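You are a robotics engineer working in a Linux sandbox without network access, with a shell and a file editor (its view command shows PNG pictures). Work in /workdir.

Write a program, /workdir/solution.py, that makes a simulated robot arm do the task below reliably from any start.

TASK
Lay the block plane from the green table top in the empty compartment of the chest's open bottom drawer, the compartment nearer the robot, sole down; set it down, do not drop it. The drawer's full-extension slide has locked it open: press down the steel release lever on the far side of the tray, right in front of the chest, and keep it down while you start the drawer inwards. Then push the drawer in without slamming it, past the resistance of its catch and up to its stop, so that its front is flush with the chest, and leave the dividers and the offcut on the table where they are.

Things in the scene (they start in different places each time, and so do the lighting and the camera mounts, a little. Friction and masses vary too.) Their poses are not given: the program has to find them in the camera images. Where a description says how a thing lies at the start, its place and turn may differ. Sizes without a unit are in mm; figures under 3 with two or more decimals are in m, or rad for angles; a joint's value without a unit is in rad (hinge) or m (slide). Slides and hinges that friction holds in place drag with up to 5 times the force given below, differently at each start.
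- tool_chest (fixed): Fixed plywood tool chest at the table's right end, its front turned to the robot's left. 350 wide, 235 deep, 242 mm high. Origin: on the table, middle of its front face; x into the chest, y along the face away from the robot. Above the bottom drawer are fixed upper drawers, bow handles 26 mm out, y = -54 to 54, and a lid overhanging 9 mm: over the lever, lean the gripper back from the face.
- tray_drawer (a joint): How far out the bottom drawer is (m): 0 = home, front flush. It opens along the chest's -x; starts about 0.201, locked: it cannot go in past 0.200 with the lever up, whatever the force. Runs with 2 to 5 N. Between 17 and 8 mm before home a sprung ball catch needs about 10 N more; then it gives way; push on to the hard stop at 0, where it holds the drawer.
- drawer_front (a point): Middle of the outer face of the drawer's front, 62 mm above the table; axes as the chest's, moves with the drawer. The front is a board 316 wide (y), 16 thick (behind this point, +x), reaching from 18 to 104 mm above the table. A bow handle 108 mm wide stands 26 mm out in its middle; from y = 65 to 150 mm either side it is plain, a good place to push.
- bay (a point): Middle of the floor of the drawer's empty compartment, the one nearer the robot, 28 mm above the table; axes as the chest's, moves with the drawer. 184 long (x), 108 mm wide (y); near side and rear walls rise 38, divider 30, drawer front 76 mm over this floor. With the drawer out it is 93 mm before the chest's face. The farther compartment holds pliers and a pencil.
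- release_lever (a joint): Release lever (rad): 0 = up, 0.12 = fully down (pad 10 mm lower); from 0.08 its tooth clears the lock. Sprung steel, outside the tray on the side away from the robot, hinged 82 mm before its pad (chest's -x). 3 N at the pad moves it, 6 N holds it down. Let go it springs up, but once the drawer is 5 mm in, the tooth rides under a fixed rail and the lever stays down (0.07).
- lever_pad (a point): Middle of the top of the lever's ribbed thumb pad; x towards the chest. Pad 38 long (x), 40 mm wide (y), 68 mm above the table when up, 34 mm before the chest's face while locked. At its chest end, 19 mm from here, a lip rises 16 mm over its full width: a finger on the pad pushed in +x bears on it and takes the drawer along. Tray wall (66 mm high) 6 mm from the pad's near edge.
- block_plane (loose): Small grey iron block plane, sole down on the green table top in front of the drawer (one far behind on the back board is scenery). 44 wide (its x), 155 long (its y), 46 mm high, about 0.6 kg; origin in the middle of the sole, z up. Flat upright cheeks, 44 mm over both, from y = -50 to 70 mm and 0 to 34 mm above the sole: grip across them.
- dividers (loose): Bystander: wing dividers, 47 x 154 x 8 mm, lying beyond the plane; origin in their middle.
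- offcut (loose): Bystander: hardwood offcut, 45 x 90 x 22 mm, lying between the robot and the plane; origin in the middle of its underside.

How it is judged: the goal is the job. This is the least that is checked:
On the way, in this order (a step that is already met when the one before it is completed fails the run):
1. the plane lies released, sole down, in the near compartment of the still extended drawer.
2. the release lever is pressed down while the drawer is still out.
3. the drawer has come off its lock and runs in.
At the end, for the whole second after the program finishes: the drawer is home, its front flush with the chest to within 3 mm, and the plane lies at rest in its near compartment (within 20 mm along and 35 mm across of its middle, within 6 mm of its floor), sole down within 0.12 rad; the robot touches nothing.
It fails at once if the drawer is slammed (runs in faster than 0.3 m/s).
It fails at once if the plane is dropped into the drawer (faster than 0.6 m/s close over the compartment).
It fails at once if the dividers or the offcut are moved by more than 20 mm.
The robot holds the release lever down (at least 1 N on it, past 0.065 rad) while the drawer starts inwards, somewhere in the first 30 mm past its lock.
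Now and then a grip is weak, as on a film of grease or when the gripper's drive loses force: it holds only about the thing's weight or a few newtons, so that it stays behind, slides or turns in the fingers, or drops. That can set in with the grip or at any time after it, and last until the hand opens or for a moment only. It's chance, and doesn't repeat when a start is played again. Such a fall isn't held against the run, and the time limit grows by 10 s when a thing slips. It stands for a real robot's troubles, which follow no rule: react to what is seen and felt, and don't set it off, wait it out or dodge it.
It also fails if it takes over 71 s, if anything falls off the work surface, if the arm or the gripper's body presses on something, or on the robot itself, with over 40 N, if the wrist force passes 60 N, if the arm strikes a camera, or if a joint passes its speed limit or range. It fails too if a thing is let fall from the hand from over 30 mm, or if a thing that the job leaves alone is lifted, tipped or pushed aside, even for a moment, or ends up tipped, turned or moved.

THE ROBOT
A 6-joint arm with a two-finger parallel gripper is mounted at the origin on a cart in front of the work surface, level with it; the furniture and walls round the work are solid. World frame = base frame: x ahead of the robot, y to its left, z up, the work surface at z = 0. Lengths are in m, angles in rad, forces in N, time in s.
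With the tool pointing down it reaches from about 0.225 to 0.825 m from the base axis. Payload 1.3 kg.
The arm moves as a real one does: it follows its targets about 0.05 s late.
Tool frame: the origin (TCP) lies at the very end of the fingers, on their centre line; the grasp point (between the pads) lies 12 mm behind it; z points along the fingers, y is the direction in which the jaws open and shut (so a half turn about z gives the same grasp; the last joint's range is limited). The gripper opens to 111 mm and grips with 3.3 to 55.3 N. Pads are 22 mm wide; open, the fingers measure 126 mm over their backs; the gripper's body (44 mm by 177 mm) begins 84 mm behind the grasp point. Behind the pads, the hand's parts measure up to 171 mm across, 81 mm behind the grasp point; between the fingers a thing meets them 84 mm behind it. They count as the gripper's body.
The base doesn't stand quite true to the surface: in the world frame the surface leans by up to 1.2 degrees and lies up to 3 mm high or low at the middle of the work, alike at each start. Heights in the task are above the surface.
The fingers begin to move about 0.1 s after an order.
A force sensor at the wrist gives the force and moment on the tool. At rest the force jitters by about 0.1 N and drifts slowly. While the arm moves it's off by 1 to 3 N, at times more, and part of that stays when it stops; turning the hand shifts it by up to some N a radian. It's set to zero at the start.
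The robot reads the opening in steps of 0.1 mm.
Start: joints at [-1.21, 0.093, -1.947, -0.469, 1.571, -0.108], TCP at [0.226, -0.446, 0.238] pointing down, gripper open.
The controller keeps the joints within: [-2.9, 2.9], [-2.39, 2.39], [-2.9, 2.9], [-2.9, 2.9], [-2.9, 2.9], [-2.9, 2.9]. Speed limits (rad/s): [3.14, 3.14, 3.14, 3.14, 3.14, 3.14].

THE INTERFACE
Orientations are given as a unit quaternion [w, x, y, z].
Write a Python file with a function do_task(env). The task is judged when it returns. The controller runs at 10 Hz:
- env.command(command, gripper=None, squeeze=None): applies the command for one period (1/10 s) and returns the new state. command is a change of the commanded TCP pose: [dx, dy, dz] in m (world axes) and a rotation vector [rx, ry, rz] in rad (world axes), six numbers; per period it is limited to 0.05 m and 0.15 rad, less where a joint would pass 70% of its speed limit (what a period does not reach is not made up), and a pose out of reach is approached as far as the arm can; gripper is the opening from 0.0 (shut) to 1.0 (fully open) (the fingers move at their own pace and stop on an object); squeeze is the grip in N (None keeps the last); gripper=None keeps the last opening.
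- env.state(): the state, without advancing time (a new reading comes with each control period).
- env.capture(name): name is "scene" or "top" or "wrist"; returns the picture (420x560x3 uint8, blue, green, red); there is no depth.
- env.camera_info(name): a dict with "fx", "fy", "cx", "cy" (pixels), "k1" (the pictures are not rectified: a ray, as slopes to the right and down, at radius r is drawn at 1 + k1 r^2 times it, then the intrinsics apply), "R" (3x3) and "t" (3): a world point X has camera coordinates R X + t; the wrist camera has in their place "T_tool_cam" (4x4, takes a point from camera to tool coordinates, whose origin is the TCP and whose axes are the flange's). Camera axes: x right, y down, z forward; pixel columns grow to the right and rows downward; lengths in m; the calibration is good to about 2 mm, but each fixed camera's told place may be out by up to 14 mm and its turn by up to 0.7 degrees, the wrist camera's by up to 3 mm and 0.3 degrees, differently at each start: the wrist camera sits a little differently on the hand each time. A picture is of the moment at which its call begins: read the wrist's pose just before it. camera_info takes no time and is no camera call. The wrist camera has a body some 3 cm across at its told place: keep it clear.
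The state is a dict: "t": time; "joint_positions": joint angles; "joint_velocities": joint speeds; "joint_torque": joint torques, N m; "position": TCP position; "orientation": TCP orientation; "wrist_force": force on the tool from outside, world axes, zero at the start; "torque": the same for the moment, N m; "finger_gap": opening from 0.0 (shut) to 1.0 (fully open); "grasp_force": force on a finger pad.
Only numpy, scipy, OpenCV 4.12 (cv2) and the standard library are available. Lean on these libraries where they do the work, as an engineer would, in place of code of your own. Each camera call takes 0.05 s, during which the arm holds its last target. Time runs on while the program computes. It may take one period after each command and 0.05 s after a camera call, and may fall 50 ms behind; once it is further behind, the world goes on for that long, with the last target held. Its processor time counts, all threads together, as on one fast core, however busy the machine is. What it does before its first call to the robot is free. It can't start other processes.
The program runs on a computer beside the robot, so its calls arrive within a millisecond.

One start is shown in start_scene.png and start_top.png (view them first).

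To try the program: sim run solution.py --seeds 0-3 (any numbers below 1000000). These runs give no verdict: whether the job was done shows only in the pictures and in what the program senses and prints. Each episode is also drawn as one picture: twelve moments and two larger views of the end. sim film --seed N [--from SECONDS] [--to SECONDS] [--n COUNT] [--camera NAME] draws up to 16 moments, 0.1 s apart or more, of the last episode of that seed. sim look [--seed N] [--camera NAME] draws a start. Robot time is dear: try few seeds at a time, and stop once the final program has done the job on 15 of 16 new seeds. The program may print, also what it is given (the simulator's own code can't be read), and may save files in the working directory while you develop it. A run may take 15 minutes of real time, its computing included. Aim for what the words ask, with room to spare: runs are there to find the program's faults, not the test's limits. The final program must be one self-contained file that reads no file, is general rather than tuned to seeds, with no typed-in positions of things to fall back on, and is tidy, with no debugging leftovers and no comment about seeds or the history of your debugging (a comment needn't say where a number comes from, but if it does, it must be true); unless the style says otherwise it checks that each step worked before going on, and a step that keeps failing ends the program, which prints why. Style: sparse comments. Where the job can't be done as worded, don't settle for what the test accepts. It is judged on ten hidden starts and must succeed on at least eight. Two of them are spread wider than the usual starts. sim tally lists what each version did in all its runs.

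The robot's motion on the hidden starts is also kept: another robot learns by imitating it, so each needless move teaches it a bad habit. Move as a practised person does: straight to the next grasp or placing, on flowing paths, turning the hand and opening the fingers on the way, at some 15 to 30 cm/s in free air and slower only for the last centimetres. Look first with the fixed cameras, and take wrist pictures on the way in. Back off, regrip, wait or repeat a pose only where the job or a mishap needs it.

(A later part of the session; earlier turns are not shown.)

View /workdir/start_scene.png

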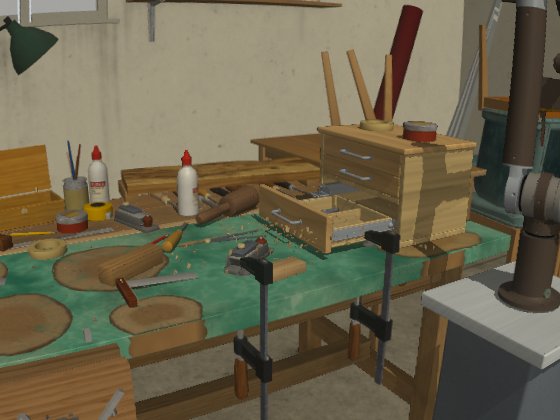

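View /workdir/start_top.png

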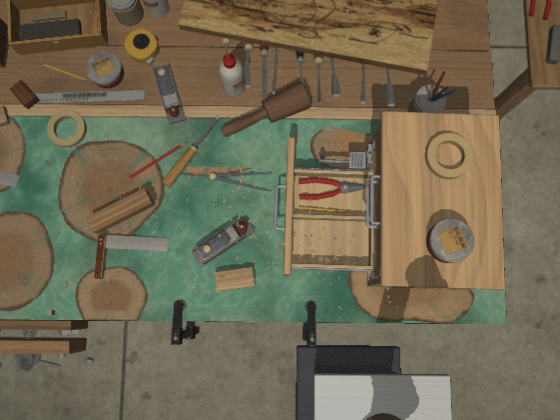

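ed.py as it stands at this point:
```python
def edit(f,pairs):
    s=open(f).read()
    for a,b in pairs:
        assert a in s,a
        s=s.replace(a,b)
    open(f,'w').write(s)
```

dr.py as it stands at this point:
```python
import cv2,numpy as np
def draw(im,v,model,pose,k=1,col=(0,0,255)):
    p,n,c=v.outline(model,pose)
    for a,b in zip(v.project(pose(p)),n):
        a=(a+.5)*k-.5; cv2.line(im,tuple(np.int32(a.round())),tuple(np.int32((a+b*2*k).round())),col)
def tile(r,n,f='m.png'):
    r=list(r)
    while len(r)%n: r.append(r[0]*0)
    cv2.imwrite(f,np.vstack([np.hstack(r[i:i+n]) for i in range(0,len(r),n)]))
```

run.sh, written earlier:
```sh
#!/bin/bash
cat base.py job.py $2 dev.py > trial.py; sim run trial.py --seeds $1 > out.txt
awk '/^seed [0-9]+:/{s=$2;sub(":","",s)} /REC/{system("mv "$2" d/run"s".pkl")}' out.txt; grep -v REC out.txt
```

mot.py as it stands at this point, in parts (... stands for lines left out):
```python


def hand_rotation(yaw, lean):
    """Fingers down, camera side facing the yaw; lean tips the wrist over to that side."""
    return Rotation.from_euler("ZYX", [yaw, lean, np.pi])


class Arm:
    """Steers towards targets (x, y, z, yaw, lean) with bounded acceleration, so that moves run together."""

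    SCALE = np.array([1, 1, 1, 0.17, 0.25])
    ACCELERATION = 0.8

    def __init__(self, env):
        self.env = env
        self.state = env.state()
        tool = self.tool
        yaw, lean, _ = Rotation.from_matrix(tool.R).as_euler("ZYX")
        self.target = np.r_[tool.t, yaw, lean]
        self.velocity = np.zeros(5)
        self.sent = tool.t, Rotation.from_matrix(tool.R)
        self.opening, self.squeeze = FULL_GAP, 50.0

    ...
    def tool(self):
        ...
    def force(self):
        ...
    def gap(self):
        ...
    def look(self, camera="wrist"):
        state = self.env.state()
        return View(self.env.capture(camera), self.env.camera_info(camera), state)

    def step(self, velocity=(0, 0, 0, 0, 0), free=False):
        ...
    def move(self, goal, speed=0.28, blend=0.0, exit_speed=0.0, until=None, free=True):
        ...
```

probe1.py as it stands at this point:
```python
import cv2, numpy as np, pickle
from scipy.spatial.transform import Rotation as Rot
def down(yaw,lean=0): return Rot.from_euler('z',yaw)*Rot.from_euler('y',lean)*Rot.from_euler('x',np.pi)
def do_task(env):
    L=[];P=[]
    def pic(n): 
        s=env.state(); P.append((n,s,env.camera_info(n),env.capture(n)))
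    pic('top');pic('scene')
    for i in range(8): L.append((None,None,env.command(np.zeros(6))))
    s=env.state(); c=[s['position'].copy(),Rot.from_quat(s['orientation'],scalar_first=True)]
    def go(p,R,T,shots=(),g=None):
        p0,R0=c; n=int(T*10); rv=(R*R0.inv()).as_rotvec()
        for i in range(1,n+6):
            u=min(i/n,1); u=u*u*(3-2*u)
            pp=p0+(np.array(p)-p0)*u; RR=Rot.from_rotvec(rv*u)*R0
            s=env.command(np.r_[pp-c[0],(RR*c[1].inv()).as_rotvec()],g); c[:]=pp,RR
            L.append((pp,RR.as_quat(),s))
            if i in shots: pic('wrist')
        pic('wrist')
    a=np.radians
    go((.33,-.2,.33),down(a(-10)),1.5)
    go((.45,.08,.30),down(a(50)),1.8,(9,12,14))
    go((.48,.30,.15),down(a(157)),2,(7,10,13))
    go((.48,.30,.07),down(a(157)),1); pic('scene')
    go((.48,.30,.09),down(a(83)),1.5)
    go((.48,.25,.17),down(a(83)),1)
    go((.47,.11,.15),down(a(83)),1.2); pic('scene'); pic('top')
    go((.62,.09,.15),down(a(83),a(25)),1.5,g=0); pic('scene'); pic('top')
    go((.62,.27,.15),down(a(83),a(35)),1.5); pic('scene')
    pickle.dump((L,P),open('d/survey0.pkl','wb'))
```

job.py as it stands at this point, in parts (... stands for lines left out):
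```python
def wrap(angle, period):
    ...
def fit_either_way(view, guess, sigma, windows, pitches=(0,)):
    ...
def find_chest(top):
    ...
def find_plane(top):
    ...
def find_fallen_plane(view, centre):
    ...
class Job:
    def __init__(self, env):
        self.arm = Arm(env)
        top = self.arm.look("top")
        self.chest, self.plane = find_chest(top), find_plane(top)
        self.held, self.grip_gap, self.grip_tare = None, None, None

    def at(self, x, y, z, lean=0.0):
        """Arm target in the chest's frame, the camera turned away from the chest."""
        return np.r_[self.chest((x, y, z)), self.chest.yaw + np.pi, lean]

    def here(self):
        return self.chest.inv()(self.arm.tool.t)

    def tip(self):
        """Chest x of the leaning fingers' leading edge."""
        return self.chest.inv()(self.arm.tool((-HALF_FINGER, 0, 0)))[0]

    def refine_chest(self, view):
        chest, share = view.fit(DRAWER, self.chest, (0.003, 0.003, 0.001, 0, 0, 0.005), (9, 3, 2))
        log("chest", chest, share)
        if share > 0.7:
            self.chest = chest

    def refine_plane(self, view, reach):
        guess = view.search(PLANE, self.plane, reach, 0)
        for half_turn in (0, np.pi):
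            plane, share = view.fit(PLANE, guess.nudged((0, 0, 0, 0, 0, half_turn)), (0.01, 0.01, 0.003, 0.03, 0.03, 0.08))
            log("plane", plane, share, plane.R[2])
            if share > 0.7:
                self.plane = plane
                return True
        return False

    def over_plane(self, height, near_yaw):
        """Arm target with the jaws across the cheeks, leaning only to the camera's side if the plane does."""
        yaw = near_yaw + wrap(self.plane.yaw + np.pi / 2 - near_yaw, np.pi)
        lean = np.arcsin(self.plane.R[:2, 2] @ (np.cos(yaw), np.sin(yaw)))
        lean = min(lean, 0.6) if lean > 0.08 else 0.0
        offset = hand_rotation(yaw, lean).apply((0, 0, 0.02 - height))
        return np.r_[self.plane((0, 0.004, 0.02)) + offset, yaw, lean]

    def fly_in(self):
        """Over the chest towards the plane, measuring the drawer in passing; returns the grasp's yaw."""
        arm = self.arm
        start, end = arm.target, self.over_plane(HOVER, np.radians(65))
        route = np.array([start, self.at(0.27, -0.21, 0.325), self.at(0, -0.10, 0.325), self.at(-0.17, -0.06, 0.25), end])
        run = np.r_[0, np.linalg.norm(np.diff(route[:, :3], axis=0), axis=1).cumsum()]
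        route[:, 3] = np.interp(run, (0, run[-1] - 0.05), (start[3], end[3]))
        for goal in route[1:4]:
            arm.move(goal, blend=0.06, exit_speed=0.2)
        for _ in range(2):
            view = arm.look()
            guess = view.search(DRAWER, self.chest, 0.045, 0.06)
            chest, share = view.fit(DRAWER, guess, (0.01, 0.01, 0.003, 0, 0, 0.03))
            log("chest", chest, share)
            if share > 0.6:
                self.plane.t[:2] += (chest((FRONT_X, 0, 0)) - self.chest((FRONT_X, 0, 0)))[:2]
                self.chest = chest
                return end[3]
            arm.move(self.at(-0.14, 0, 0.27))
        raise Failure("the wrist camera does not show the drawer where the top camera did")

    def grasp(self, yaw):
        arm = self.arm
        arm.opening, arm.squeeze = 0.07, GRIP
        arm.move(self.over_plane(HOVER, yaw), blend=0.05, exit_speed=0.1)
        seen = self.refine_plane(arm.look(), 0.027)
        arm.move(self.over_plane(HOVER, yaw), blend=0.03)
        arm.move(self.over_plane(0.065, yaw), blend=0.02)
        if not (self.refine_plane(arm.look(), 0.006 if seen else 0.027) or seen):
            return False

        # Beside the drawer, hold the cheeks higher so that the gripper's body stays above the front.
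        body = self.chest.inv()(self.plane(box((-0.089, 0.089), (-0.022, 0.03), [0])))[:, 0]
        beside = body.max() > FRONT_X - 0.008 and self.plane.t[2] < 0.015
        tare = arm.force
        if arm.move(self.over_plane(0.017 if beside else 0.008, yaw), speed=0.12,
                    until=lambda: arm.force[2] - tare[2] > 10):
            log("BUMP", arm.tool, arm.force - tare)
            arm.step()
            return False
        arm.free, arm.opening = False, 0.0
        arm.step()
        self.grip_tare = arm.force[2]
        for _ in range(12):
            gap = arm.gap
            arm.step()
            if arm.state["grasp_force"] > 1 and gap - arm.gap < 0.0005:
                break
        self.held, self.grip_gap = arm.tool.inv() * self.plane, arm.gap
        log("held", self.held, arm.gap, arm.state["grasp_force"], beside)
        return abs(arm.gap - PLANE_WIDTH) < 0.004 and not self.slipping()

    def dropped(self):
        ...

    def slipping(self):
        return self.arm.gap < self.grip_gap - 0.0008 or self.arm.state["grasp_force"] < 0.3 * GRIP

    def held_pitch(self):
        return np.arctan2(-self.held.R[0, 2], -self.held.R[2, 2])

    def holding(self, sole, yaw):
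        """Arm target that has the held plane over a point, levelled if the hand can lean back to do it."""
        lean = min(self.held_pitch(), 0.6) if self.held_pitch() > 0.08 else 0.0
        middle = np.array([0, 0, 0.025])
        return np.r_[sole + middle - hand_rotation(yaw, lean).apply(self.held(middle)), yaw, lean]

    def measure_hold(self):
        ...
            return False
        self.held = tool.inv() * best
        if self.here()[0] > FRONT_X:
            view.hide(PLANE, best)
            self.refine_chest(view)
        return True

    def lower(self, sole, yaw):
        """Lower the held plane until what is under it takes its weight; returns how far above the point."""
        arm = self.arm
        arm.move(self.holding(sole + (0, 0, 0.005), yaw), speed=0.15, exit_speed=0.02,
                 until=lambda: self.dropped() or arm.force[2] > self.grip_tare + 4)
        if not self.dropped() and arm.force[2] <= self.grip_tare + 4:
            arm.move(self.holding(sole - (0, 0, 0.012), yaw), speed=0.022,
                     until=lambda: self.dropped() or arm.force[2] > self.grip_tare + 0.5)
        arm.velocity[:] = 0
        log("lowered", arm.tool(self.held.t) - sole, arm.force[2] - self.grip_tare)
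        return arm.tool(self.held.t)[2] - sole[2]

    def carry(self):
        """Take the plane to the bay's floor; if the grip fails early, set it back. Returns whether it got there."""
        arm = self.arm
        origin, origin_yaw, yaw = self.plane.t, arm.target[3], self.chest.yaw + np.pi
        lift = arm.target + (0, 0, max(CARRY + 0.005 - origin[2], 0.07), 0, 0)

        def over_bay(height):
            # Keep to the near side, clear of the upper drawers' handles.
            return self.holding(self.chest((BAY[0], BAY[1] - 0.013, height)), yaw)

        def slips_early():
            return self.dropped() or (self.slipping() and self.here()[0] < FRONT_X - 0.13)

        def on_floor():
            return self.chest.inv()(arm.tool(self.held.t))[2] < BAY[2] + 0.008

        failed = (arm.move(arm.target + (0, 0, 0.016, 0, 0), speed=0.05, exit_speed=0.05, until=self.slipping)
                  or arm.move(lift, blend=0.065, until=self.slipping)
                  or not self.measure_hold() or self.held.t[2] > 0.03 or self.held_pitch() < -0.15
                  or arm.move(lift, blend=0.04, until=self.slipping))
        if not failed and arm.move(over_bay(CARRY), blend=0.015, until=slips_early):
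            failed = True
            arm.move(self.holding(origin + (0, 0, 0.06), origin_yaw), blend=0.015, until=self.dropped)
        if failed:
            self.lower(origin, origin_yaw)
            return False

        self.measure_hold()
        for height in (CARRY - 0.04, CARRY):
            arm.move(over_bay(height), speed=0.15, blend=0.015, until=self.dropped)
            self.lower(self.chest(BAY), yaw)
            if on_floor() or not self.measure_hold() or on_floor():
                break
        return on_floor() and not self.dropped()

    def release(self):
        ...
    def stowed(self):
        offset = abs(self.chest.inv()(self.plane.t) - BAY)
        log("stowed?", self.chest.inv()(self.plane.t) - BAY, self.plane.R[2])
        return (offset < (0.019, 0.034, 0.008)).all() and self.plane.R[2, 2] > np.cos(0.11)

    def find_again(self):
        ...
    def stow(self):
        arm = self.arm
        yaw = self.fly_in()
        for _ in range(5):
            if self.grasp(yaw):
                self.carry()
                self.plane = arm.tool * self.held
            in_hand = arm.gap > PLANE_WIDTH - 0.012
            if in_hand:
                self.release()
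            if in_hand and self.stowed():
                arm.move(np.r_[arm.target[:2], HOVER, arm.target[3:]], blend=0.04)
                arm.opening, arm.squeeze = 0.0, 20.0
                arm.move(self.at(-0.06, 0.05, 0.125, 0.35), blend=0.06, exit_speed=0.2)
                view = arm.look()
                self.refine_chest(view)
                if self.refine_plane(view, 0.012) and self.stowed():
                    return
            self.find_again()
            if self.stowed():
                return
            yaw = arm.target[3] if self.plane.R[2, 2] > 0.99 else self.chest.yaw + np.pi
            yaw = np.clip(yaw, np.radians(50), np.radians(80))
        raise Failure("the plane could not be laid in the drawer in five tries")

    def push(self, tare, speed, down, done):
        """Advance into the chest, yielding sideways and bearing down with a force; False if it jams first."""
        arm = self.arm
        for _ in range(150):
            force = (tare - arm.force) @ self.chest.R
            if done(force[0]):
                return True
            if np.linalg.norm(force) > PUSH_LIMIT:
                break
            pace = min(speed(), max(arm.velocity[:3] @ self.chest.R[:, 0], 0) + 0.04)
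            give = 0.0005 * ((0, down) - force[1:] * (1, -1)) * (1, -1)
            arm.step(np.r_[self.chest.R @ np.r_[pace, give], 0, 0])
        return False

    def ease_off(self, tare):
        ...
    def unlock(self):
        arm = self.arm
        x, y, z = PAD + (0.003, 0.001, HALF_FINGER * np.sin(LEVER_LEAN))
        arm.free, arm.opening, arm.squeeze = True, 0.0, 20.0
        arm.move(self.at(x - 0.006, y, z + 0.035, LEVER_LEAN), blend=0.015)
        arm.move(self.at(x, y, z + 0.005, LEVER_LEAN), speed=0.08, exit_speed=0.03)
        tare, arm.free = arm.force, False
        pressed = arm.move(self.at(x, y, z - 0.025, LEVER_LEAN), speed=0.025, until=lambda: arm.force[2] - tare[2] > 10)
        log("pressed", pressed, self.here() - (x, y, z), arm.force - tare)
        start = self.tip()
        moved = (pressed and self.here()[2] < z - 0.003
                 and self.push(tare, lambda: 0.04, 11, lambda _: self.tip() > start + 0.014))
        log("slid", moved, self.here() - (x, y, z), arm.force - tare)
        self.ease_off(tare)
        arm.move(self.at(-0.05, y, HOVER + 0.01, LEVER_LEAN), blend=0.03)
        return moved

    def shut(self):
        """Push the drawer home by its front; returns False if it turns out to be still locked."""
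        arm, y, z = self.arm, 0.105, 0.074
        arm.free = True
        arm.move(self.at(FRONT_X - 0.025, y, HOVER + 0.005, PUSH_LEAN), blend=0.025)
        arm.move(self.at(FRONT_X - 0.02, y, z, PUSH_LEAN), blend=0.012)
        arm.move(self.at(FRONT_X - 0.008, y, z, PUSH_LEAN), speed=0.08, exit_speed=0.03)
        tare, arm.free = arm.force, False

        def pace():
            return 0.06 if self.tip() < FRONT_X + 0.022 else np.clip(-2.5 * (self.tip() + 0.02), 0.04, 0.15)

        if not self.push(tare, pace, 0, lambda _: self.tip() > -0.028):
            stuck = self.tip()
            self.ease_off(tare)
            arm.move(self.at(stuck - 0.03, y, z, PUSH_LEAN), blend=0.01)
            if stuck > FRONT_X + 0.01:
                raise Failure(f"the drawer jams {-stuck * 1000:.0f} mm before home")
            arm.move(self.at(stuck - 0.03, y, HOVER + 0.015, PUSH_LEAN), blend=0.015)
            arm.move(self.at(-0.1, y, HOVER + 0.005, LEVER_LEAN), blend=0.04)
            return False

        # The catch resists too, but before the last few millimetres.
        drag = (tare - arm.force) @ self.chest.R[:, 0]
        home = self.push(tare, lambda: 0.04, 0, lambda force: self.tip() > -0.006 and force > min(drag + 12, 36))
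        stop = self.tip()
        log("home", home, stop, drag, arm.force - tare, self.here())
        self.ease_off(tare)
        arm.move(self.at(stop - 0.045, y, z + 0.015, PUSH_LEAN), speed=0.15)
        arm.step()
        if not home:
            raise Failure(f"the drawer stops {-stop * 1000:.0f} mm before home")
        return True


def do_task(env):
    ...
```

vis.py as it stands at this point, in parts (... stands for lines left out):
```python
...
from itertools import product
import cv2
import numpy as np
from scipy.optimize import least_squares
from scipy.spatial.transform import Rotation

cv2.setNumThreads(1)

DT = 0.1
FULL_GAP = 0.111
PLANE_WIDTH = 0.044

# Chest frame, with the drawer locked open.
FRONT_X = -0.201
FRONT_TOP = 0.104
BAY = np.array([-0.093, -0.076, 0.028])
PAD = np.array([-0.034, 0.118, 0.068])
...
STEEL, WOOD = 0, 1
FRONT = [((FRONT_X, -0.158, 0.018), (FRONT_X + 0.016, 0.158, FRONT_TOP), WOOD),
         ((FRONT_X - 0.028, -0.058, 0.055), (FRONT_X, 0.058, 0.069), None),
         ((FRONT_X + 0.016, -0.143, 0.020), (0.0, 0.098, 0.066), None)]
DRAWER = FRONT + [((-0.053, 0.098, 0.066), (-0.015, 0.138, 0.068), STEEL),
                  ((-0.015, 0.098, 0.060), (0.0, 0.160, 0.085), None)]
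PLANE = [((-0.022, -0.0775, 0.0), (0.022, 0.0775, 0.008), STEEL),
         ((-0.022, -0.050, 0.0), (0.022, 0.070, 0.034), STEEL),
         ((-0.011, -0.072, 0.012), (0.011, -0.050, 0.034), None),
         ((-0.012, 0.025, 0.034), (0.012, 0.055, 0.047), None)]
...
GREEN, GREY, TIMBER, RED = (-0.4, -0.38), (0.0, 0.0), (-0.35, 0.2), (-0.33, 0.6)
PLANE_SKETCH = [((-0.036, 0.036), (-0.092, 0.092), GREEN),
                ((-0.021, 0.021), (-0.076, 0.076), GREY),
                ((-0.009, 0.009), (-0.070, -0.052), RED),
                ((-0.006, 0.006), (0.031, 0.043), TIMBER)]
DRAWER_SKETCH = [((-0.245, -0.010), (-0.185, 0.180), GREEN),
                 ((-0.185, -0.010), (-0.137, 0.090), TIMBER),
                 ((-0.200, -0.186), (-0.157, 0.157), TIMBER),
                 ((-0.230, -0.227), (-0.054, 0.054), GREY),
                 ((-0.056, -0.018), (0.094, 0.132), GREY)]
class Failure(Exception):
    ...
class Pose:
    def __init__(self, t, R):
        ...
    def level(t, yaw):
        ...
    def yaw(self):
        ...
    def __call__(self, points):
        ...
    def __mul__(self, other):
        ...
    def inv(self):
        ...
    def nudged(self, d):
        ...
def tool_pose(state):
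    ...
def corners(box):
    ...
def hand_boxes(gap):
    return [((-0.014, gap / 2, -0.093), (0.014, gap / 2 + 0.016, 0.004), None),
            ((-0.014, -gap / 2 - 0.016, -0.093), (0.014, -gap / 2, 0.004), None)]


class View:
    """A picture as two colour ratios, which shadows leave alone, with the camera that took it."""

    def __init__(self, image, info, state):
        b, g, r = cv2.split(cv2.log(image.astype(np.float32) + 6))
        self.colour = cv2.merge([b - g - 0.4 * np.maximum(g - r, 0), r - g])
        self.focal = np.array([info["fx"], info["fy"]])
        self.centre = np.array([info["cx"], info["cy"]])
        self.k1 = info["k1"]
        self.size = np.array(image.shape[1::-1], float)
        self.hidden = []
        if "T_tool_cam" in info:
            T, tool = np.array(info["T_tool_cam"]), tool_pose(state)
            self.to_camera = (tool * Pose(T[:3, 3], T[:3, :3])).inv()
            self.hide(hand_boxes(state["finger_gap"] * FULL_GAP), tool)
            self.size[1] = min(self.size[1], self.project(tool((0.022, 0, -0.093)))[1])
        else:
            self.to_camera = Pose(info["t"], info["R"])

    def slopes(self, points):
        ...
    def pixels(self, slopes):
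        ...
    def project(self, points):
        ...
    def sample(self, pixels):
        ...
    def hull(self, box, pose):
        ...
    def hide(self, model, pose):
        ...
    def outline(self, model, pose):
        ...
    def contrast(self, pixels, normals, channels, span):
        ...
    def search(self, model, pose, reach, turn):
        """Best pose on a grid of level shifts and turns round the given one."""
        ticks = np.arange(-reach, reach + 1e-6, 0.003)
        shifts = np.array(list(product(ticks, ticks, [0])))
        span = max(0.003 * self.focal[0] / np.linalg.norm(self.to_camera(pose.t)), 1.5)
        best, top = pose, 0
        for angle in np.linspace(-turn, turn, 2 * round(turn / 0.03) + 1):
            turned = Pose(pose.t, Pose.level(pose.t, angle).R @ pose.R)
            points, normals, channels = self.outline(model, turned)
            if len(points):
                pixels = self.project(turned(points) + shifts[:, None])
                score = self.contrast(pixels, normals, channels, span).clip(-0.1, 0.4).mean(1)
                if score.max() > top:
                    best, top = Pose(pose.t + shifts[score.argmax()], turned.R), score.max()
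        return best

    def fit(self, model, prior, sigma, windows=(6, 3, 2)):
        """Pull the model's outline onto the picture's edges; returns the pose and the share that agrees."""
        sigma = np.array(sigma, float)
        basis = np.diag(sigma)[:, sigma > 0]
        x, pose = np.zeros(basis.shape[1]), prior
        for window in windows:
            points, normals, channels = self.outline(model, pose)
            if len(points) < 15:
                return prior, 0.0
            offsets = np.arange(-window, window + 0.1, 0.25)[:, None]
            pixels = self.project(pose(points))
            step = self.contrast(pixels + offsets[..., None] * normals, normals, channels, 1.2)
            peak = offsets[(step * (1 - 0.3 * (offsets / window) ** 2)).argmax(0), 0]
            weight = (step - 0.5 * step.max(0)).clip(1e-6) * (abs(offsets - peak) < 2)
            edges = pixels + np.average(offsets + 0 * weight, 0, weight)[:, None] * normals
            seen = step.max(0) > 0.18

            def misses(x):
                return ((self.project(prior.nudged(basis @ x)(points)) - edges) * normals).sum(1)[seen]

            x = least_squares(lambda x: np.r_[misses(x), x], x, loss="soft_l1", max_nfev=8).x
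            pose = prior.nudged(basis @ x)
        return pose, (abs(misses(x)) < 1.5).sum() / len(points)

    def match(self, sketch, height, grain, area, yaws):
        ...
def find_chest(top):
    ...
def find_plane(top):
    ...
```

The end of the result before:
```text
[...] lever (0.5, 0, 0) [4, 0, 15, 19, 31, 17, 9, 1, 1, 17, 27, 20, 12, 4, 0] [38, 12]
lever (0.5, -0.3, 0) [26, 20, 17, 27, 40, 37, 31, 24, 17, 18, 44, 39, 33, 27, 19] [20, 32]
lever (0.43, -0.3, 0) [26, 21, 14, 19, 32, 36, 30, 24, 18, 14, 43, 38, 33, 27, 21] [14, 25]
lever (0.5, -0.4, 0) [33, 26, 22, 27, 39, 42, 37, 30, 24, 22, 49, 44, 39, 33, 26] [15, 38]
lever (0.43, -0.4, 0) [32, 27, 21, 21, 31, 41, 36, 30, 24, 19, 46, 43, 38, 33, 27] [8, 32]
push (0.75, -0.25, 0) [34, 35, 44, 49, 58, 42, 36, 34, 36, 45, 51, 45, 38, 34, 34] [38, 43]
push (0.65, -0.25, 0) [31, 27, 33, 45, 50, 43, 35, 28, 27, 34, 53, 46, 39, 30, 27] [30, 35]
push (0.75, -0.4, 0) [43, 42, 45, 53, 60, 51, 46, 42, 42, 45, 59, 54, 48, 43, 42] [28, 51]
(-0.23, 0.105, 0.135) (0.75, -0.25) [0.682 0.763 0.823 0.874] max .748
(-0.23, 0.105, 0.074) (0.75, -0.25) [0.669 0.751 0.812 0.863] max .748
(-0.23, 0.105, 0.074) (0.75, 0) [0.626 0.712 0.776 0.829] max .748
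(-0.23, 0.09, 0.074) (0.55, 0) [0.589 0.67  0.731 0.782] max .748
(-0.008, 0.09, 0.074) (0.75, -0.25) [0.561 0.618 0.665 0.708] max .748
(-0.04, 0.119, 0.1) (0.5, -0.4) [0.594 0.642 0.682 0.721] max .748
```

```bash
cd /workdir; python3 - <<'E'
from ed import edit
edit('base.py',[('''def hand_rotation(yaw, lean):
    """Fingers down, camera side facing the yaw; lean tips the wrist over to that side."""
    return Rotation.from_euler("ZYX", [yaw, lean, np.pi])''','''def hand_rotation(yaw, lean, roll):
    """Fingers down, camera side facing the yaw; lean tips the wrist to that side, roll to the right of it."""
    return Rotation.from_euler("ZYX", [yaw, lean, np.pi + roll])'''),
("(x, y, z, yaw, lean)","(x, y, z, yaw, lean, roll)"),("0.21, 0.25])","0.21, 0.25, 0.25])"),
("        yaw, lean, _ = Rotation.from_matrix(tool.R).as_euler(\"ZYX\")\n","        yaw, lean, roll = Rotation.from_matrix(tool.R * (1, -1, -1)).as_euler(\"ZYX\")\n"),("tool.t, yaw, lean]","tool.t, yaw, lean, roll]"),("np.zeros(5)","np.zeros(6)"),("(0, 0, 0, 0, 0))","(0, 0, 0, 0, 0, 0))"),
("LEVER_LEAN = 0.5\nPUSH_LEAN = 0.75","LEVER_LEAN = 0.53\nLEVER_TURN = -0.3\nPUSH_LEAN = 0.7")])
edit('job.py',[("z, lean=0.0):","z, lean=0.0, turn=0.0):"),("self.chest.yaw + np.pi, lean]","self.chest.yaw + np.pi + turn, lean, 0]"),
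("hand_rotation(yaw, lean).apply((0,","hand_rotation(yaw, lean, 0).apply((0,"),("offset, yaw, lean]","offset, yaw, lean, 0]"),
("    def refine_chest",'''    def cramped(self):
        """Whether the end of the forearm hangs over the chest's lid when the hand is in the bay."""
        bay = self.chest(BAY)
        heading = np.arctan2(bay[1], bay[0]) - np.arcsin(ARM_OFFSET / np.hypot(*bay[:2]))
        return self.chest.inv()(Pose.level(bay, heading)(FOREARM_END))[1] > -0.2

    def refine_chest'''),
("# Beside the drawer, hold the cheeks higher so that the gripper's body stays above the front.","# A higher hold keeps the gripper's body above the drawer's front, and the forearm above the lid."),
("0.017 if beside else","0.018 if beside or self.cramped() else"),
("def holding(self, sole, yaw):","def holding(self, sole, yaw, roll=0.0):"),
("hand_rotation(yaw, lean).apply(self.held(middle)), yaw, lean]","hand_rotation(yaw, lean, roll).apply(self.held(middle)), yaw, lean, roll]"),
("def lower(self, sole, yaw):","def lower(self, sole, yaw, roll=0.0):"),
("""        if self.held_pitch() < -0.1:
            arm.squeeze = 15.0  # lets a tilted plane swivel flat as it lands
        if not arm.move(self.holding(sole + (0, 0, 0.004), yaw), speed=0.15, exit_speed=0.02, until=borne(4)):
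            arm.move(self.holding(sole - (0, 0, 0.014), yaw), speed=0.022, until=borne(0))
""","""        def above(height):
            return self.holding(sole + (0, 0, height), yaw, roll)

        speed, droop = 0.15, -0.078 * np.sin(self.held_pitch())
        if droop > 0.008:
            # A lighter grip lets a tilted plane swivel flat as it lands.
            arm.move(above(droop + 0.004), speed, exit_speed=0.05, until=borne(4))
            speed, arm.squeeze = 0.05, 15.0
        if not arm.move(above(0.004), speed, exit_speed=0.02, until=borne(4)):
            arm.move(above(-0.014), 0.022, until=borne(0))
"""),
("0.07), 0, 0)","0.07), 0, 0, 0)\n        roll = 0.1 if self.cramped() else 0.0"),("(0, 0, 0.016, 0, 0)","(0, 0, 0.016, 0, 0, 0)"),
("height)), yaw)","height)), yaw, roll)"),("self.lower(self.chest(BAY), yaw)","self.lower(self.chest(BAY), yaw, roll)"),("self.held.t[2] > 0.03 ","self.held.t[2] > 0.031 "),
("give], 0, 0])","give], 0, 0, 0])"),
("self.at(-0.06, 0.05, 0.125, 0.35)","self.at(-0.06, 0.05, 0.125, 0.65 * LEVER_LEAN, 0.65 * LEVER_TURN)"),
("        offset = abs(self.chest.inv()(self.plane.t) - BAY)\n","        along, across, up = self.chest.inv()(self.plane.t) - BAY\n"),
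("(offset < (0.019, 0.034, 0.008)).all() and","abs(along) < 0.02 and abs(across) < 0.036 and up < 0.006 and"),
("self.arm, 0.105, 0.074","self.arm, -0.095, 0.074"),
("        arm.move(self.at(-0.05, y, HOVER + 0.01, LEVER_LEAN), blend=0.03)","        arm.move(self.at(-0.06, y, HOVER, LEVER_LEAN), blend=0.03)"),
("self.at(-0.1, y, HOVER + 0.005, LEVER_LEAN)","self.at(-0.1, 0.05, HOVER + 0.005, LEVER_LEAN)"),
("LEVER_LEAN), ","LEVER_LEAN, LEVER_TURN), "),
("speed=0.025, until=lambda: arm.force[2] - tare[2] > 10)","speed=0.025,\n                           until=lambda: arm.force[2] - tare[2] > 10)"),
])
edit('base.py',[("PLANE_WIDTH = ","ARM_OFFSET = 0.054  # of the arm's plane from the base axis\nFOREARM_END = (-0.13, -0.1, 0)  # from the upright hand: along the arm, to its left\nPLANE_WIDTH = ")])
E
./run.sh 11,13,14,15
```

```text
seed 11: ran (22.17 s, 0.92 s of it while the program computed)
  peaks (forces smoothed over 0.04 s; joint_speed as a share of its limit): {'wrist_N': 23.82, 'joint_speed': 0.31}
  printed:
    0.0 top chest [0.5044 0.1075 0.    ] -1.677 0.9459
    0.0 top plane [0.4803 0.4597 0.    ] -0.117 0.9919
    3.0 chest [ 0.5224  0.1103 -0.0011] -1.671 0.7755
    3.9 plane [ 0.4992  0.4609 -0.0021] -0.112 0.8660 [0.0383 0.0225 0.999 ]
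    4.4 plane [ 0.4977  0.4591 -0.0026] -0.115 0.9184 [0.0121 0.0177 0.9998]
    5.6 held [-0.0042  0.0004  0.0216] -1.569 0.0427 49.9711 False
    6.3 in hand [-0.0047  0.0012  0.0224] -1.569 1.0000 [0.0095 0.0211 0.9997] -5.3326 0.0427
    7.4 in hand [-0.0049  0.0012  0.022 ] -1.567 1.0000 [-0.0737  0.0183  0.9971] -6.3154 0.0427
    7.4 chest [0.5209 0.1051 0.003 ] -1.684 0.8148
    9.1 lowered [ 0.0018  0.0023 -0.0044] 6.3716 0.0427
    10.2 chest [0.5234 0.1043 0.0031] -1.686 0.8298
    10.2 plane [0.4594 0.2062 0.0267] -0.113 0.5094 [-0.0845  0.0056  0.9964]
    11.0 again [0.6617 0.0824 0.0126] -2.681 0.3211 [-0.293  -0.2436  0.9246]
    11.0 again [0.4568 0.2083 0.0262] -0.102 0.8298 [-0.0312 -0.0187  0.9993]
    11.0 again [0.4627 0.2086 0.0473] -0.275 0.5688 [-0.2978  0.4313  0.8517]
    11.0 stowed? [-0.0026 -0.0021 -0.0049] [-0.0312 -0.0187  0.9993]
    13.6 pressed True [ 0.0015  0.0016 -0.0103] [-8.0683 -1.8012 13.125 ]
    14.6 slid True [ 0.0178  0.0012 -0.0108] [ 0.3919  8.937  14.4278]
    19.9 home True -0.0017 7.9923 [ 1.7048 22.8978  0.8239] [-0.0106 -0.0947  0.0761]
    Done: the plane is in the drawer and the drawer is shut.
seed 13: ran (19.51 s, 0.31 s of it while the program computed)
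  peaks (forces smoothed over 0.04 s; joint_speed as a share of its limit): {'wrist_N': 25.22, 'joint_speed': 0.59}
  printed:
    0.0 top chest [ 0.5423 -0.0104  0.    ] -1.633 0.7867
    0.0 top plane [0.5082 0.3407 0.    ] 1.737 0.9124
    2.6 chest [ 0.5291 -0.0192  0.0019] -1.628 0.9429
    3.5 plane [0.4936 0.3296 0.0018] 1.748 0.9906 [-0.0052 -0.0011  1.    ]
    4.0 plane [0.4937 0.3298 0.0014] 1.742 0.9495 [-0.0082 -0.0277  0.9996]
    5.1 held [0.0057 0.0016 0.0202] 1.571 0.0425 49.9625 False
    5.7 in hand [0.0061 0.0019 0.0227] 1.568 1.0000 [-0.0265 -0.0414  0.9988] -8.3533 0.0425
    7.1 in hand [0.0059 0.0016 0.022 ] 1.573 1.0000 [ 0.0772 -0.0504  0.9957] -6.8769 0.0425
    7.1 chest [ 0.5298 -0.0176  0.0019] -1.630 0.8824
    8.4 lowered [-0.0006 -0.0014 -0.0004] 1.1246 0.0425
    9.4 chest [ 0.5303 -0.0176  0.0038] -1.628 0.6591
    9.4 plane [0.4612 0.0778 0.0291] 3.084 0.9020 [0.0039 0.0008 1.    ]
    9.4 stowed? [ 0.0019  0.0018 -0.0008] [0.0039 0.0008 1.    ]
    11.4 pressed True [ 0.0026  0.0009 -0.0084] [-8.5058 -0.9853 12.8471]
    12.2 slid True [ 0.0196  0.0007 -0.0088] [-4.0222  6.2026 15.9442]
    17.4 home True 0.0016 6.7926 [-6.2415 23.1194  9.2733] [-0.0072 -0.096   0.0742]
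    Done: the plane is in the drawer and the drawer is shut.
seed 14: ran (20.31 s, 0.31 s of it while the program computed)
  peaks (forces smoothed over 0.04 s; joint_speed as a share of its limit): {'wrist_N': 29.18, 'joint_speed': 0.32}
  printed:
    0.0 top chest [ 0.5269 -0.0259  0.    ] -1.477 0.8533
    0.0 top plane [0.4993 0.4176 0.    ] 0.361 0.8889
    2.6 chest [ 0.525  -0.0403  0.0023] -1.485 0.8889
    3.8 plane [0.5022 0.4023 0.0016] 0.355 0.9485 [ 0.0026 -0.0007  1.    ]
    4.3 plane [0.5028 0.4023 0.0004] 0.355 1.0000 [0.0105 0.0054 0.9999]
    5.5 held [0.0012 0.0001 0.0098] -1.580 0.0428 49.9029 False
    6.0 in hand [0.002  0.0008 0.0118] -1.576 1.0000 [-0.0052  0.0244  0.9997] -4.9783 0.0427
    7.8 in hand [0.0019 0.0007 0.0117] -1.575 0.9574 [0.0079 0.0258 0.9996] -4.6063 0.0427
    7.8 chest [ 0.5261 -0.0406  0.0027] -1.486 0.8936
    9.3 lowered [ 0.0027 -0.0017 -0.0044] 8.1596 0.0427
    10.4 chest [ 0.5257 -0.0406  0.0032] -1.485 0.7209
    10.4 plane [0.4453 0.0434 0.0284] 0.083 0.8913 [-0.0005  0.0044  1.    ]
    10.4 stowed? [ 0.0024  0.0031 -0.0028] [-0.0005  0.0044  1.    ]
    12.5 pressed True [ 0.0034  0.0013 -0.0101] [-10.1201  -0.2554  14.7036]
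    13.2 slid True [ 0.02    0.0011 -0.0104] [-7.4305  6.0208 17.577 ]
    18.2 home True 0.0012 7.4758 [-12.8538  23.3822  12.3646] [-0.0075 -0.095   0.0754]
    Done: the plane is in the drawer and the drawer is shut.
seed 15: ran (21.92 s, 1.12 s of it while the program computed)
  peaks (forces smoothed over 0.04 s; joint_speed as a share of its limit): {'wrist_N': 22.54, 'joint_speed': 0.6}
  printed:
    0.0 top chest [0.5185 0.0395 0.    ] -1.677 0.9324
    0.0 top plane [0.3912 0.3735 0.    ] 1.814 0.9051
    2.9 chest [ 0.5202  0.0426 -0.    ] -1.667 0.9375
    3.7 plane [ 0.3876  0.3722 -0.0005] 1.818 0.6585 [ 0.0131 -0.004   0.9999]
    4.2 plane [ 0.3897  0.3692 -0.0017] 1.816 0.9469 [ 0.0184 -0.0221  0.9996]
    5.4 held [ 0.0035 -0.0026  0.0213] 1.572 0.0427 49.9960 False
    6.0 in hand [ 0.0044 -0.0032  0.0213] 1.569 1.0000 [ 0.0098 -0.026   0.9996] -8.5464 0.0427
    7.3 in hand [ 0.0044 -0.003   0.0216] 1.567 0.9615 [ 0.1091 -0.0431  0.9931] -7.3983 0.0427
    7.3 chest [0.5169 0.0429 0.    ] -1.666 0.1000
    8.6 lowered [-0.0001  0.0016  0.0019] 3.6594 0.0427
    9.6 chest [0.5233 0.0423 0.0001] -1.668 0.0455
    9.6 plane [0.4547 0.1416 0.03  ] 3.055 0.2941 [0.0598 0.0466 0.9971]
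    10.4 again [0.6543 0.0159 0.0221] -2.734 0.3412 [-0.3103 -0.2008  0.9292]
    10.4 again [0.6496 0.0324 0.039 ] -2.786 0.3529 [-0.2252 -0.2007  0.9534]
    10.4 again [0.4591 0.1504 0.0495] 2.924 0.5169 [ 0.2866 -0.3477  0.8927]
    11.8 again [0.4542 0.1417 0.0294] 3.041 0.9773 [0.0174 0.0087 0.9998]
    11.8 stowed? [0.0007 0.0008 0.0015] [0.0174 0.0087 0.9998]
    14.2 pressed True [ 0.0013  0.0015 -0.0051] [-7.6189 -1.845  11.4362]
    14.8 slid True [ 0.0156  0.0012 -0.0054] [-5.0668  2.6884 15.9076]
    19.9 home True 0.0107 3.8772 [-2.1428 17.646   3.1293] [ 0.0021 -0.0956  0.0754]
    Done: the plane is in the drawer and the drawer is shut.
seed 11 drawn, picture: /workdir/pics/film_24_11.png
seed 13 drawn, picture: /workdir/pics/film_24_13.png
seed 14 drawn, picture: /workdir/pics/film_24_14.png
seed 15 drawn, picture: /workdir/pics/film_24_15.png
4 run
```

```bash
cd /workdir; cat > t4.py <<'E'
exec(open('base.py').read());exec(open('job.py').read())
import pickle
from dr import *
np.set_printoptions(precision=4,suppress=True)
r=[]
for s,c,pl in ((15,Pose.level((.5202,.0426,0),-1.667),Pose.level((.4542,.1417,.028),3.041)),(11,Pose.level((.5209,.1051,.003),-1.684),Pose.level((.4568,.2083,.027),-.102))):
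    L,P=pickle.load(open('d/run%d.pkl'%s,'rb'))
    for i in (1,5,6):
        p=P[i];v=View(p[3],p[2],p[1]);im=cv2.resize(p[3],None,fx=1.3,fy=1.3);draw(im,v,DRAWER,c,1.3)
        q,sh=v.fit(DRAWER,v.search(DRAWER,c,.015,0),(.005,.005,.002,0,0,.02));print(s,i,q.t,q.yaw,sh)
        if i==6:
            draw(im,v,PLANE,pl,1.3);q,sh=v.fit(PLANE,v.search(PLANE,pl,.015,0),(.01,.01,.01,.1,.1,.1));print('  ',q.t,q.R[2],sh)
        r.append(im)
tile(r,3)
for s in (0,1,2,3,4,5,9,10,11,12,13,14,15):
    L,P=pickle.load(open('d/run%d.pkl'%s,'rb'));p=P[1];v=View(p[3],p[2],p[1]);v.hidden=[];v.size[1]=345;g=p[1]['finger_gap']*.111/2;t=tool_pose(p[1])
    m=(v.colour[230:350,:,1]>.45).astype(np.uint8);o=[]
    for a,b in ((120,200),(375,460)):
        n,l,st,ce=cv2.connectedComponentsWithStats(m[:,a:b].copy());k=1+st[1:,4].argmax();o.append((ce[k]+(a,230)).round(1))
    print(s,o,o[1][0]-o[0][0])
E
python3 t4.py
```

View /workdir/m.png

```text
15 1 [0.5203 0.0426 0.    ] -1.667020030087727 0.9375
15 5 [0.5142 0.0333 0.002 ] -1.6772335208939788 0.9
15 6 [0.52   0.0311 0.0036] -1.6754546746661827 0.47058823529411764
   [0.4548 0.1409 0.0302] [0.0457 0.0848 0.9954] 0.30275229357798167
11 1 [ 0.5222  0.1103 -0.0007] -1.6706319072566953 0.7755102040816326
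11 5 [0.5212 0.1051 0.0036] -1.6831319002002083 0.8076923076923077
11 6 [0.5235 0.1043 0.003 ] -1.6858565104917418 0.8297872340425532
   [0.4593 0.2062 0.027 ] [-0.0813  0.0033  0.9967] 0.46
0 [array([158.6, 292. ]), array([417.5, 290.3])] 258.9
1 [array([152.2, 290.1]), array([417.2, 297.8])] 265.0
2 [array([158.5, 290.8]), array([415.3, 291. ])] 256.8
3 [array([155.8, 288.5]), array([416.5, 287.6])] 260.7
4 [array([142.2, 305.7]), array([416.6, 289.2])] 274.40000000000003
5 [array([158.6, 281.7]), array([416.5, 281.5])] 257.9
9 [array([148.9, 304.1]), array([426.4, 299.1])] 277.5
10 [array([154.1, 289.4]), array([409.3, 288.3])] 255.20000000000002
11 [array([160. , 290.5]), array([416. , 290.4])] 256.0
12 [array([154.3, 287.6]), array([416.7, 287.1])] 262.4
13 [array([145.5, 319.1]), array([420. , 288.8])] 274.5
14 [array([157.8, 291.2]), array([417.6, 291.9])] 259.8
15 [array([131.3, 316.2]), array([415.9, 294.8])] 284.59999999999997
```

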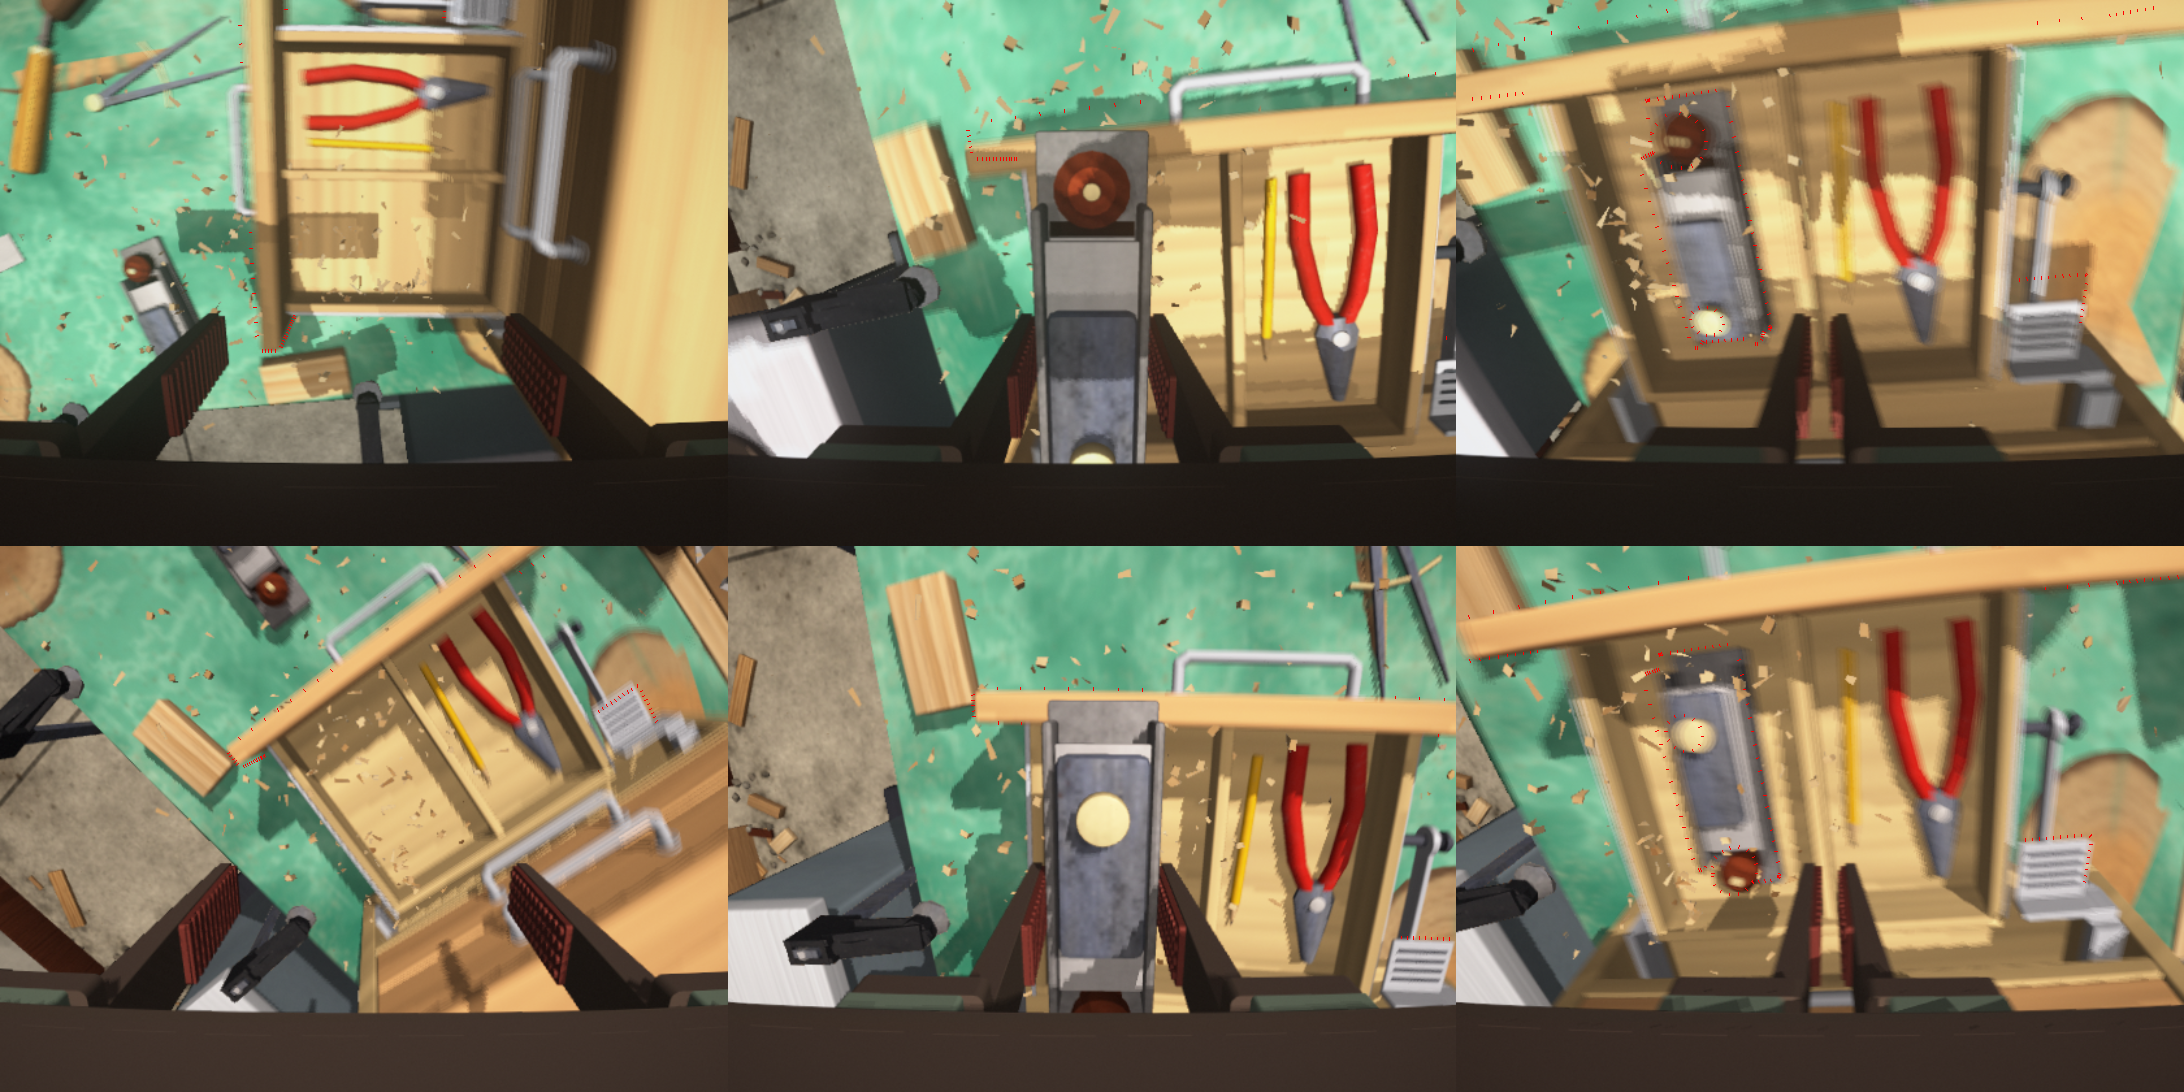

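```bash
cd /workdir; python3 - <<'E'
from ed import edit
edit('base.py',[("image, info, state):","image, info, state, speed=0.0):"),("        self.hidden = []\n","        self.span = 1.2 + 6 * speed  # half the width of an edge in pixels; motion blurs it\n        self.hidden = []\n"),
("pose.t)), 1.5)","pose.t)), self.span)"),("channels, 1.2)","channels, self.span)"),("abs(offsets - peak) < 2)","abs(offsets - peak) < self.span + 0.8)"),("> 0.18","> 0.16"),("(abs(misses(x)) < 1.5)","(abs(misses(x)) < 0.9 + self.span / 2)"),
("self.env.camera_info(camera), state)","self.env.camera_info(camera), state, speed)"),("        state = self.env.state()\n","        state, speed = self.env.state(), extent(self.velocity * self.SCALE)\n")])
edit('job.py',[("view.fit(DRAWER, self.chest, (0.003, 0.003, 0.001, 0, 0, 0.005), (9, 3, 2))","view.fit(DRAWER, view.search(DRAWER, self.chest, 0.015, 0), (0.003, 0.003, 0.001, 0, 0, 0.008))"),
("        if share > 0.7:\n            self.chest","        if share > 0.65:\n            self.chest"),
("if share > 0.6:\n","if share > 0.5:\n"),
("over_bay(CARRY), blend=0.015, until=slips","over_bay(CARRY), blend=0.007, until=slips"),("CARRY - 0.04,","CARRY - 0.03,"),
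("""                self.plane = arm.tool * self.held
                arm.move(np.r_[arm.target[:2], HOVER, arm.target[3:]], blend=0.04)
                arm.opening, arm.squeeze = 0.0, 20.0
                arm.move(self.at(-0.06, 0.05, 0.125, 0.65 * LEVER_LEAN, 0.65 * LEVER_TURN), blend=0.06, exit_speed=0.2)
                view = arm.look()
                self.refine_chest(view)
                if self.refine_plane(view, 0.012) and self.stowed():
""","""                plane = arm.tool * self.held
                self.plane = Pose.level(plane.t, plane.yaw)
                arm.move(np.r_[arm.target[:2], HOVER - 0.01, arm.target[3:]], blend=0.025)
                if self.refine_plane(arm.look(), 0.012) and self.stowed():
"""),("drag + 12","drag + 15"),
("def lower(self","def lower(self")])
E
./run.sh 11,15,16,17
```

```text
seed 11: ran (20.77 s, 0.47 s of it while the program computed)
  peaks (forces smoothed over 0.04 s; joint_speed as a share of its limit): {'wrist_N': 23.84, 'joint_speed': 0.34}
  printed:
    0.0 top chest [0.5044 0.1075 0.    ] -1.677 0.9459
    0.0 top plane [0.4803 0.4597 0.    ] -0.117 0.9919
    3.1 chest [ 0.5224  0.1095 -0.0015] -1.673 0.8776
    4.0 plane [0.4989 0.4597 0.0003] -0.112 1.0000 [0.027  0.0042 0.9996]
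    4.5 plane [ 0.4982  0.4583 -0.0018] -0.115 1.0000 [0.0169 0.0081 0.9998]
    5.7 held [-0.0043  0.0008  0.0214] -1.568 0.0427 49.9393 False
    6.3 in hand [-0.0039  0.0016  0.0228] -1.572 1.0000 [0.0118 0.0115 0.9999] -5.9934 0.0427
    7.6 in hand [-0.0037  0.0013  0.0231] -1.566 1.0000 [-0.074   0.0225  0.997 ] -5.0304 0.0427
    7.6 chest [0.5202 0.1051 0.0019] -1.684 0.8108
    9.2 lowered [ 0.0009  0.0018 -0.0038] 4.8039 0.0427
    9.8 plane [0.4583 0.2074 0.0287] -0.110 1.0000 [0.0143 0.0102 0.9998]
    9.8 stowed? [-0.0016  0.0029 -0.0013] [0.0143 0.0102 0.9998]
    12.2 pressed True [ 0.0014  0.0027 -0.009 ] [-5.7998 -1.8012 12.1787]
    13.2 slid True [ 0.0185  0.0024 -0.0096] [-0.4797  8.3096 14.6518]
    18.5 home True -0.0013 7.9193 [ 1.9549 22.8641  0.4897] [-0.0102 -0.0946  0.0771]
    Done: the plane is in the drawer and the drawer is shut.
seed 15: ran (19.22 s, 0.42 s of it while the program computed)
  peaks (forces smoothed over 0.04 s; joint_speed as a share of its limit): {'wrist_N': 21.64, 'joint_speed': 0.6}
  printed:
    0.0 top chest [0.5185 0.0395 0.    ] -1.677 0.9459
    0.0 top plane [0.3913 0.3735 0.    ] 1.814 0.9635
    2.9 chest [ 0.5188  0.0422 -0.0021] -1.671 1.0000
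    3.8 plane [ 0.3871  0.3721 -0.0024] 1.818 0.9836 [ 0.0269 -0.0014  0.9996]
    4.3 plane [ 0.3895  0.3694 -0.0017] 1.815 0.9646 [ 0.0225 -0.0173  0.9996]
    5.5 held [ 0.0034 -0.0034  0.021 ] 1.573 0.0427 49.9855 False
    6.1 in hand [ 0.0045 -0.0035  0.021 ] 1.570 1.0000 [ 0.0125 -0.0215  0.9997] -8.4309 0.0427
    7.4 in hand [ 0.0041 -0.0035  0.0179] 1.574 0.9608 [ 0.1064 -0.0198  0.9941] -7.2458 0.0427
    7.4 chest [ 0.5128  0.0341 -0.0022] -1.674 0.8750
    8.6 lowered [0.0015 0.0015 0.0072] 6.8994 0.0427
    9.2 plane [0.451  0.1352 0.0315] 3.050 0.9898 [-0.0268 -0.0014  0.9996]
    9.2 stowed? [-0.0012  0.0041  0.0057] [-0.0268 -0.0014  0.9996]
    11.4 pressed True [ 0.0011  0.0022 -0.0043] [-5.2141 -1.504  13.1392]
    12.0 slid True [ 0.0162  0.0021 -0.0047] [-3.9149  3.1368 17.7095]
    17.1 home True 0.0023 4.1332 [-1.4301 21.244   4.1408] [-0.0064 -0.0953  0.0766]
    Done: the plane is in the drawer and the drawer is shut.
seed 16: ran (23.49 s, 0.64 s of it while the program computed)
  peaks (forces smoothed over 0.04 s; joint_speed as a share of its limit): {'wrist_N': 27.97, 'joint_speed': 0.31}
  printed:
    0.0 top chest [0.4774 0.0155 0.    ] -1.612 0.9600
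    0.0 top plane [0.5191 0.4276 0.    ] 2.855 1.0000
    2.7 chest [0.4833 0.0254 0.0018] -1.613 0.9556
    3.9 plane [0.5262 0.4364 0.0036] 2.861 1.0000 [-0.033   0.0066  0.9994]
    4.5 plane [0.5257 0.4362 0.0021] 2.858 0.9894 [-0.0193 -0.0091  0.9998]
    5.7 held [ 0.0055 -0.0001  0.0204] 1.571 0.0425 49.9654 False
    6.2 lowered [-0.0008  0.0048  0.033 ] 1.2746 0.0093
    6.8 again [0.5224 0.4352 0.0032] 2.863 0.9918 [-0.0396  0.0032  0.9992]
    6.8 stowed? [-0.3181  0.098  -0.0266] [-0.0396  0.0032  0.9992]
    6.8 plane [0.5224 0.4352 0.003 ] 2.863 0.9918 [-0.0398  0.0036  0.9992]
    7.4 plane [0.5218 0.4357 0.0017] 2.860 0.9899 [-0.0212 -0.0104  0.9997]
    8.7 held [0.0048 0.0007 0.0187] 1.572 0.0427 49.9816 False
    9.3 in hand [0.0053 0.     0.0204] 1.574 1.0000 [-0.0073 -0.0346  0.9994] -7.1250 0.0427
    11.0 in hand [ 0.0055 -0.      0.021 ] 1.573 1.0000 [ 0.0727 -0.0489  0.9962] -7.0887 0.0427
    11.0 chest [0.4844 0.0242 0.0027] -1.611 0.9459
    12.3 lowered [ 0.0003  0.0019 -0.0022] 1.0502 0.0427
    12.9 plane [0.4154 0.1209 0.0282] 3.103 0.9796 [-0.0345  0.0008  0.9994]
    12.9 stowed? [-0.0008  0.0032 -0.0025] [-0.0345  0.0008  0.9994]
    15.3 pressed True [ 0.0006  0.0014 -0.0101] [-8.0671 -1.4862 15.0959]
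    16.1 slid True [ 0.0149  0.0011 -0.0105] [-2.0997  7.814  16.6731]
    21.3 home True 0.0000 8.3389 [-5.3613 25.8017 10.2355] [-0.0087 -0.0949  0.0749]
    Done: the plane is in the drawer and the drawer is shut.
seed 17: ran (20.62 s, 0.47 s of it while the program computed)
  peaks (forces smoothed over 0.04 s; joint_speed as a share of its limit): {'wrist_N': 34.2, 'joint_speed': 0.36}
  printed:
    0.0 top chest [ 0.507 -0.014  0.   ] -1.609 0.8533
    0.0 top plane [0.4293 0.4252 0.    ] 0.137 0.9562
    2.7 chest [ 0.5226 -0.0218  0.0045] -1.605 0.9200
    3.8 plane [0.4427 0.4175 0.0037] 0.137 0.9897 [ 0.0241 -0.0024  0.9997]
    4.4 plane [0.4418 0.4174 0.0021] 0.140 0.9884 [0.0166 0.0004 0.9999]
    5.6 held [-0.0046  0.0014  0.0202] -1.568 0.0425 49.9927 False
    6.2 in hand [-0.0037 -0.0003  0.0225] -1.566 1.0000 [-0.0007  0.0156  0.9999] -6.9730 0.0425
    7.8 in hand [-0.004  -0.0037  0.0095] -1.575 0.9429 [-0.1422 -0.0326  0.9893] -5.9717 0.0425
    7.8 chest [ 0.522  -0.0214  0.0051] -1.606 0.8889
    8.9 lowered [-0.0006 -0.0013  0.0106] 0.7452 0.0425
    8.9 in hand [-0.0038 -0.0004  0.0235] -1.572 0.9643 [-0.0804  0.0265  0.9964] 0.7452 0.0425
    8.9 chest [ 0.52   -0.0224  0.0029] -1.615 0.9091
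    9.6 plane [0.454  0.0728 0.03  ] -0.039 0.9894 [0.0303 0.008  0.9995]
    9.6 stowed? [ 0.0007  0.0059 -0.001 ] [0.0303 0.008  0.9995]
    12.0 pressed True [ 0.0033  0.0022 -0.0098] [-5.463   0.51   12.7722]
    13.0 slid True [ 0.0174  0.0023 -0.0104] [-1.9925 10.232  16.3309]
    18.4 home True 0.0026 11.2296 [-8.2156 31.1361 11.899 ] [-0.0062 -0.0939  0.0748]
    Done: the plane is in the drawer and the drawer is shut.
seed 11 drawn, picture: /workdir/pics/film_28_11.png
seed 15 drawn, picture: /workdir/pics/film_28_15.png
seed 16 drawn, picture: /workdir/pics/film_28_16.png
seed 17 drawn, picture: /workdir/pics/film_28_17.png
4 run
```

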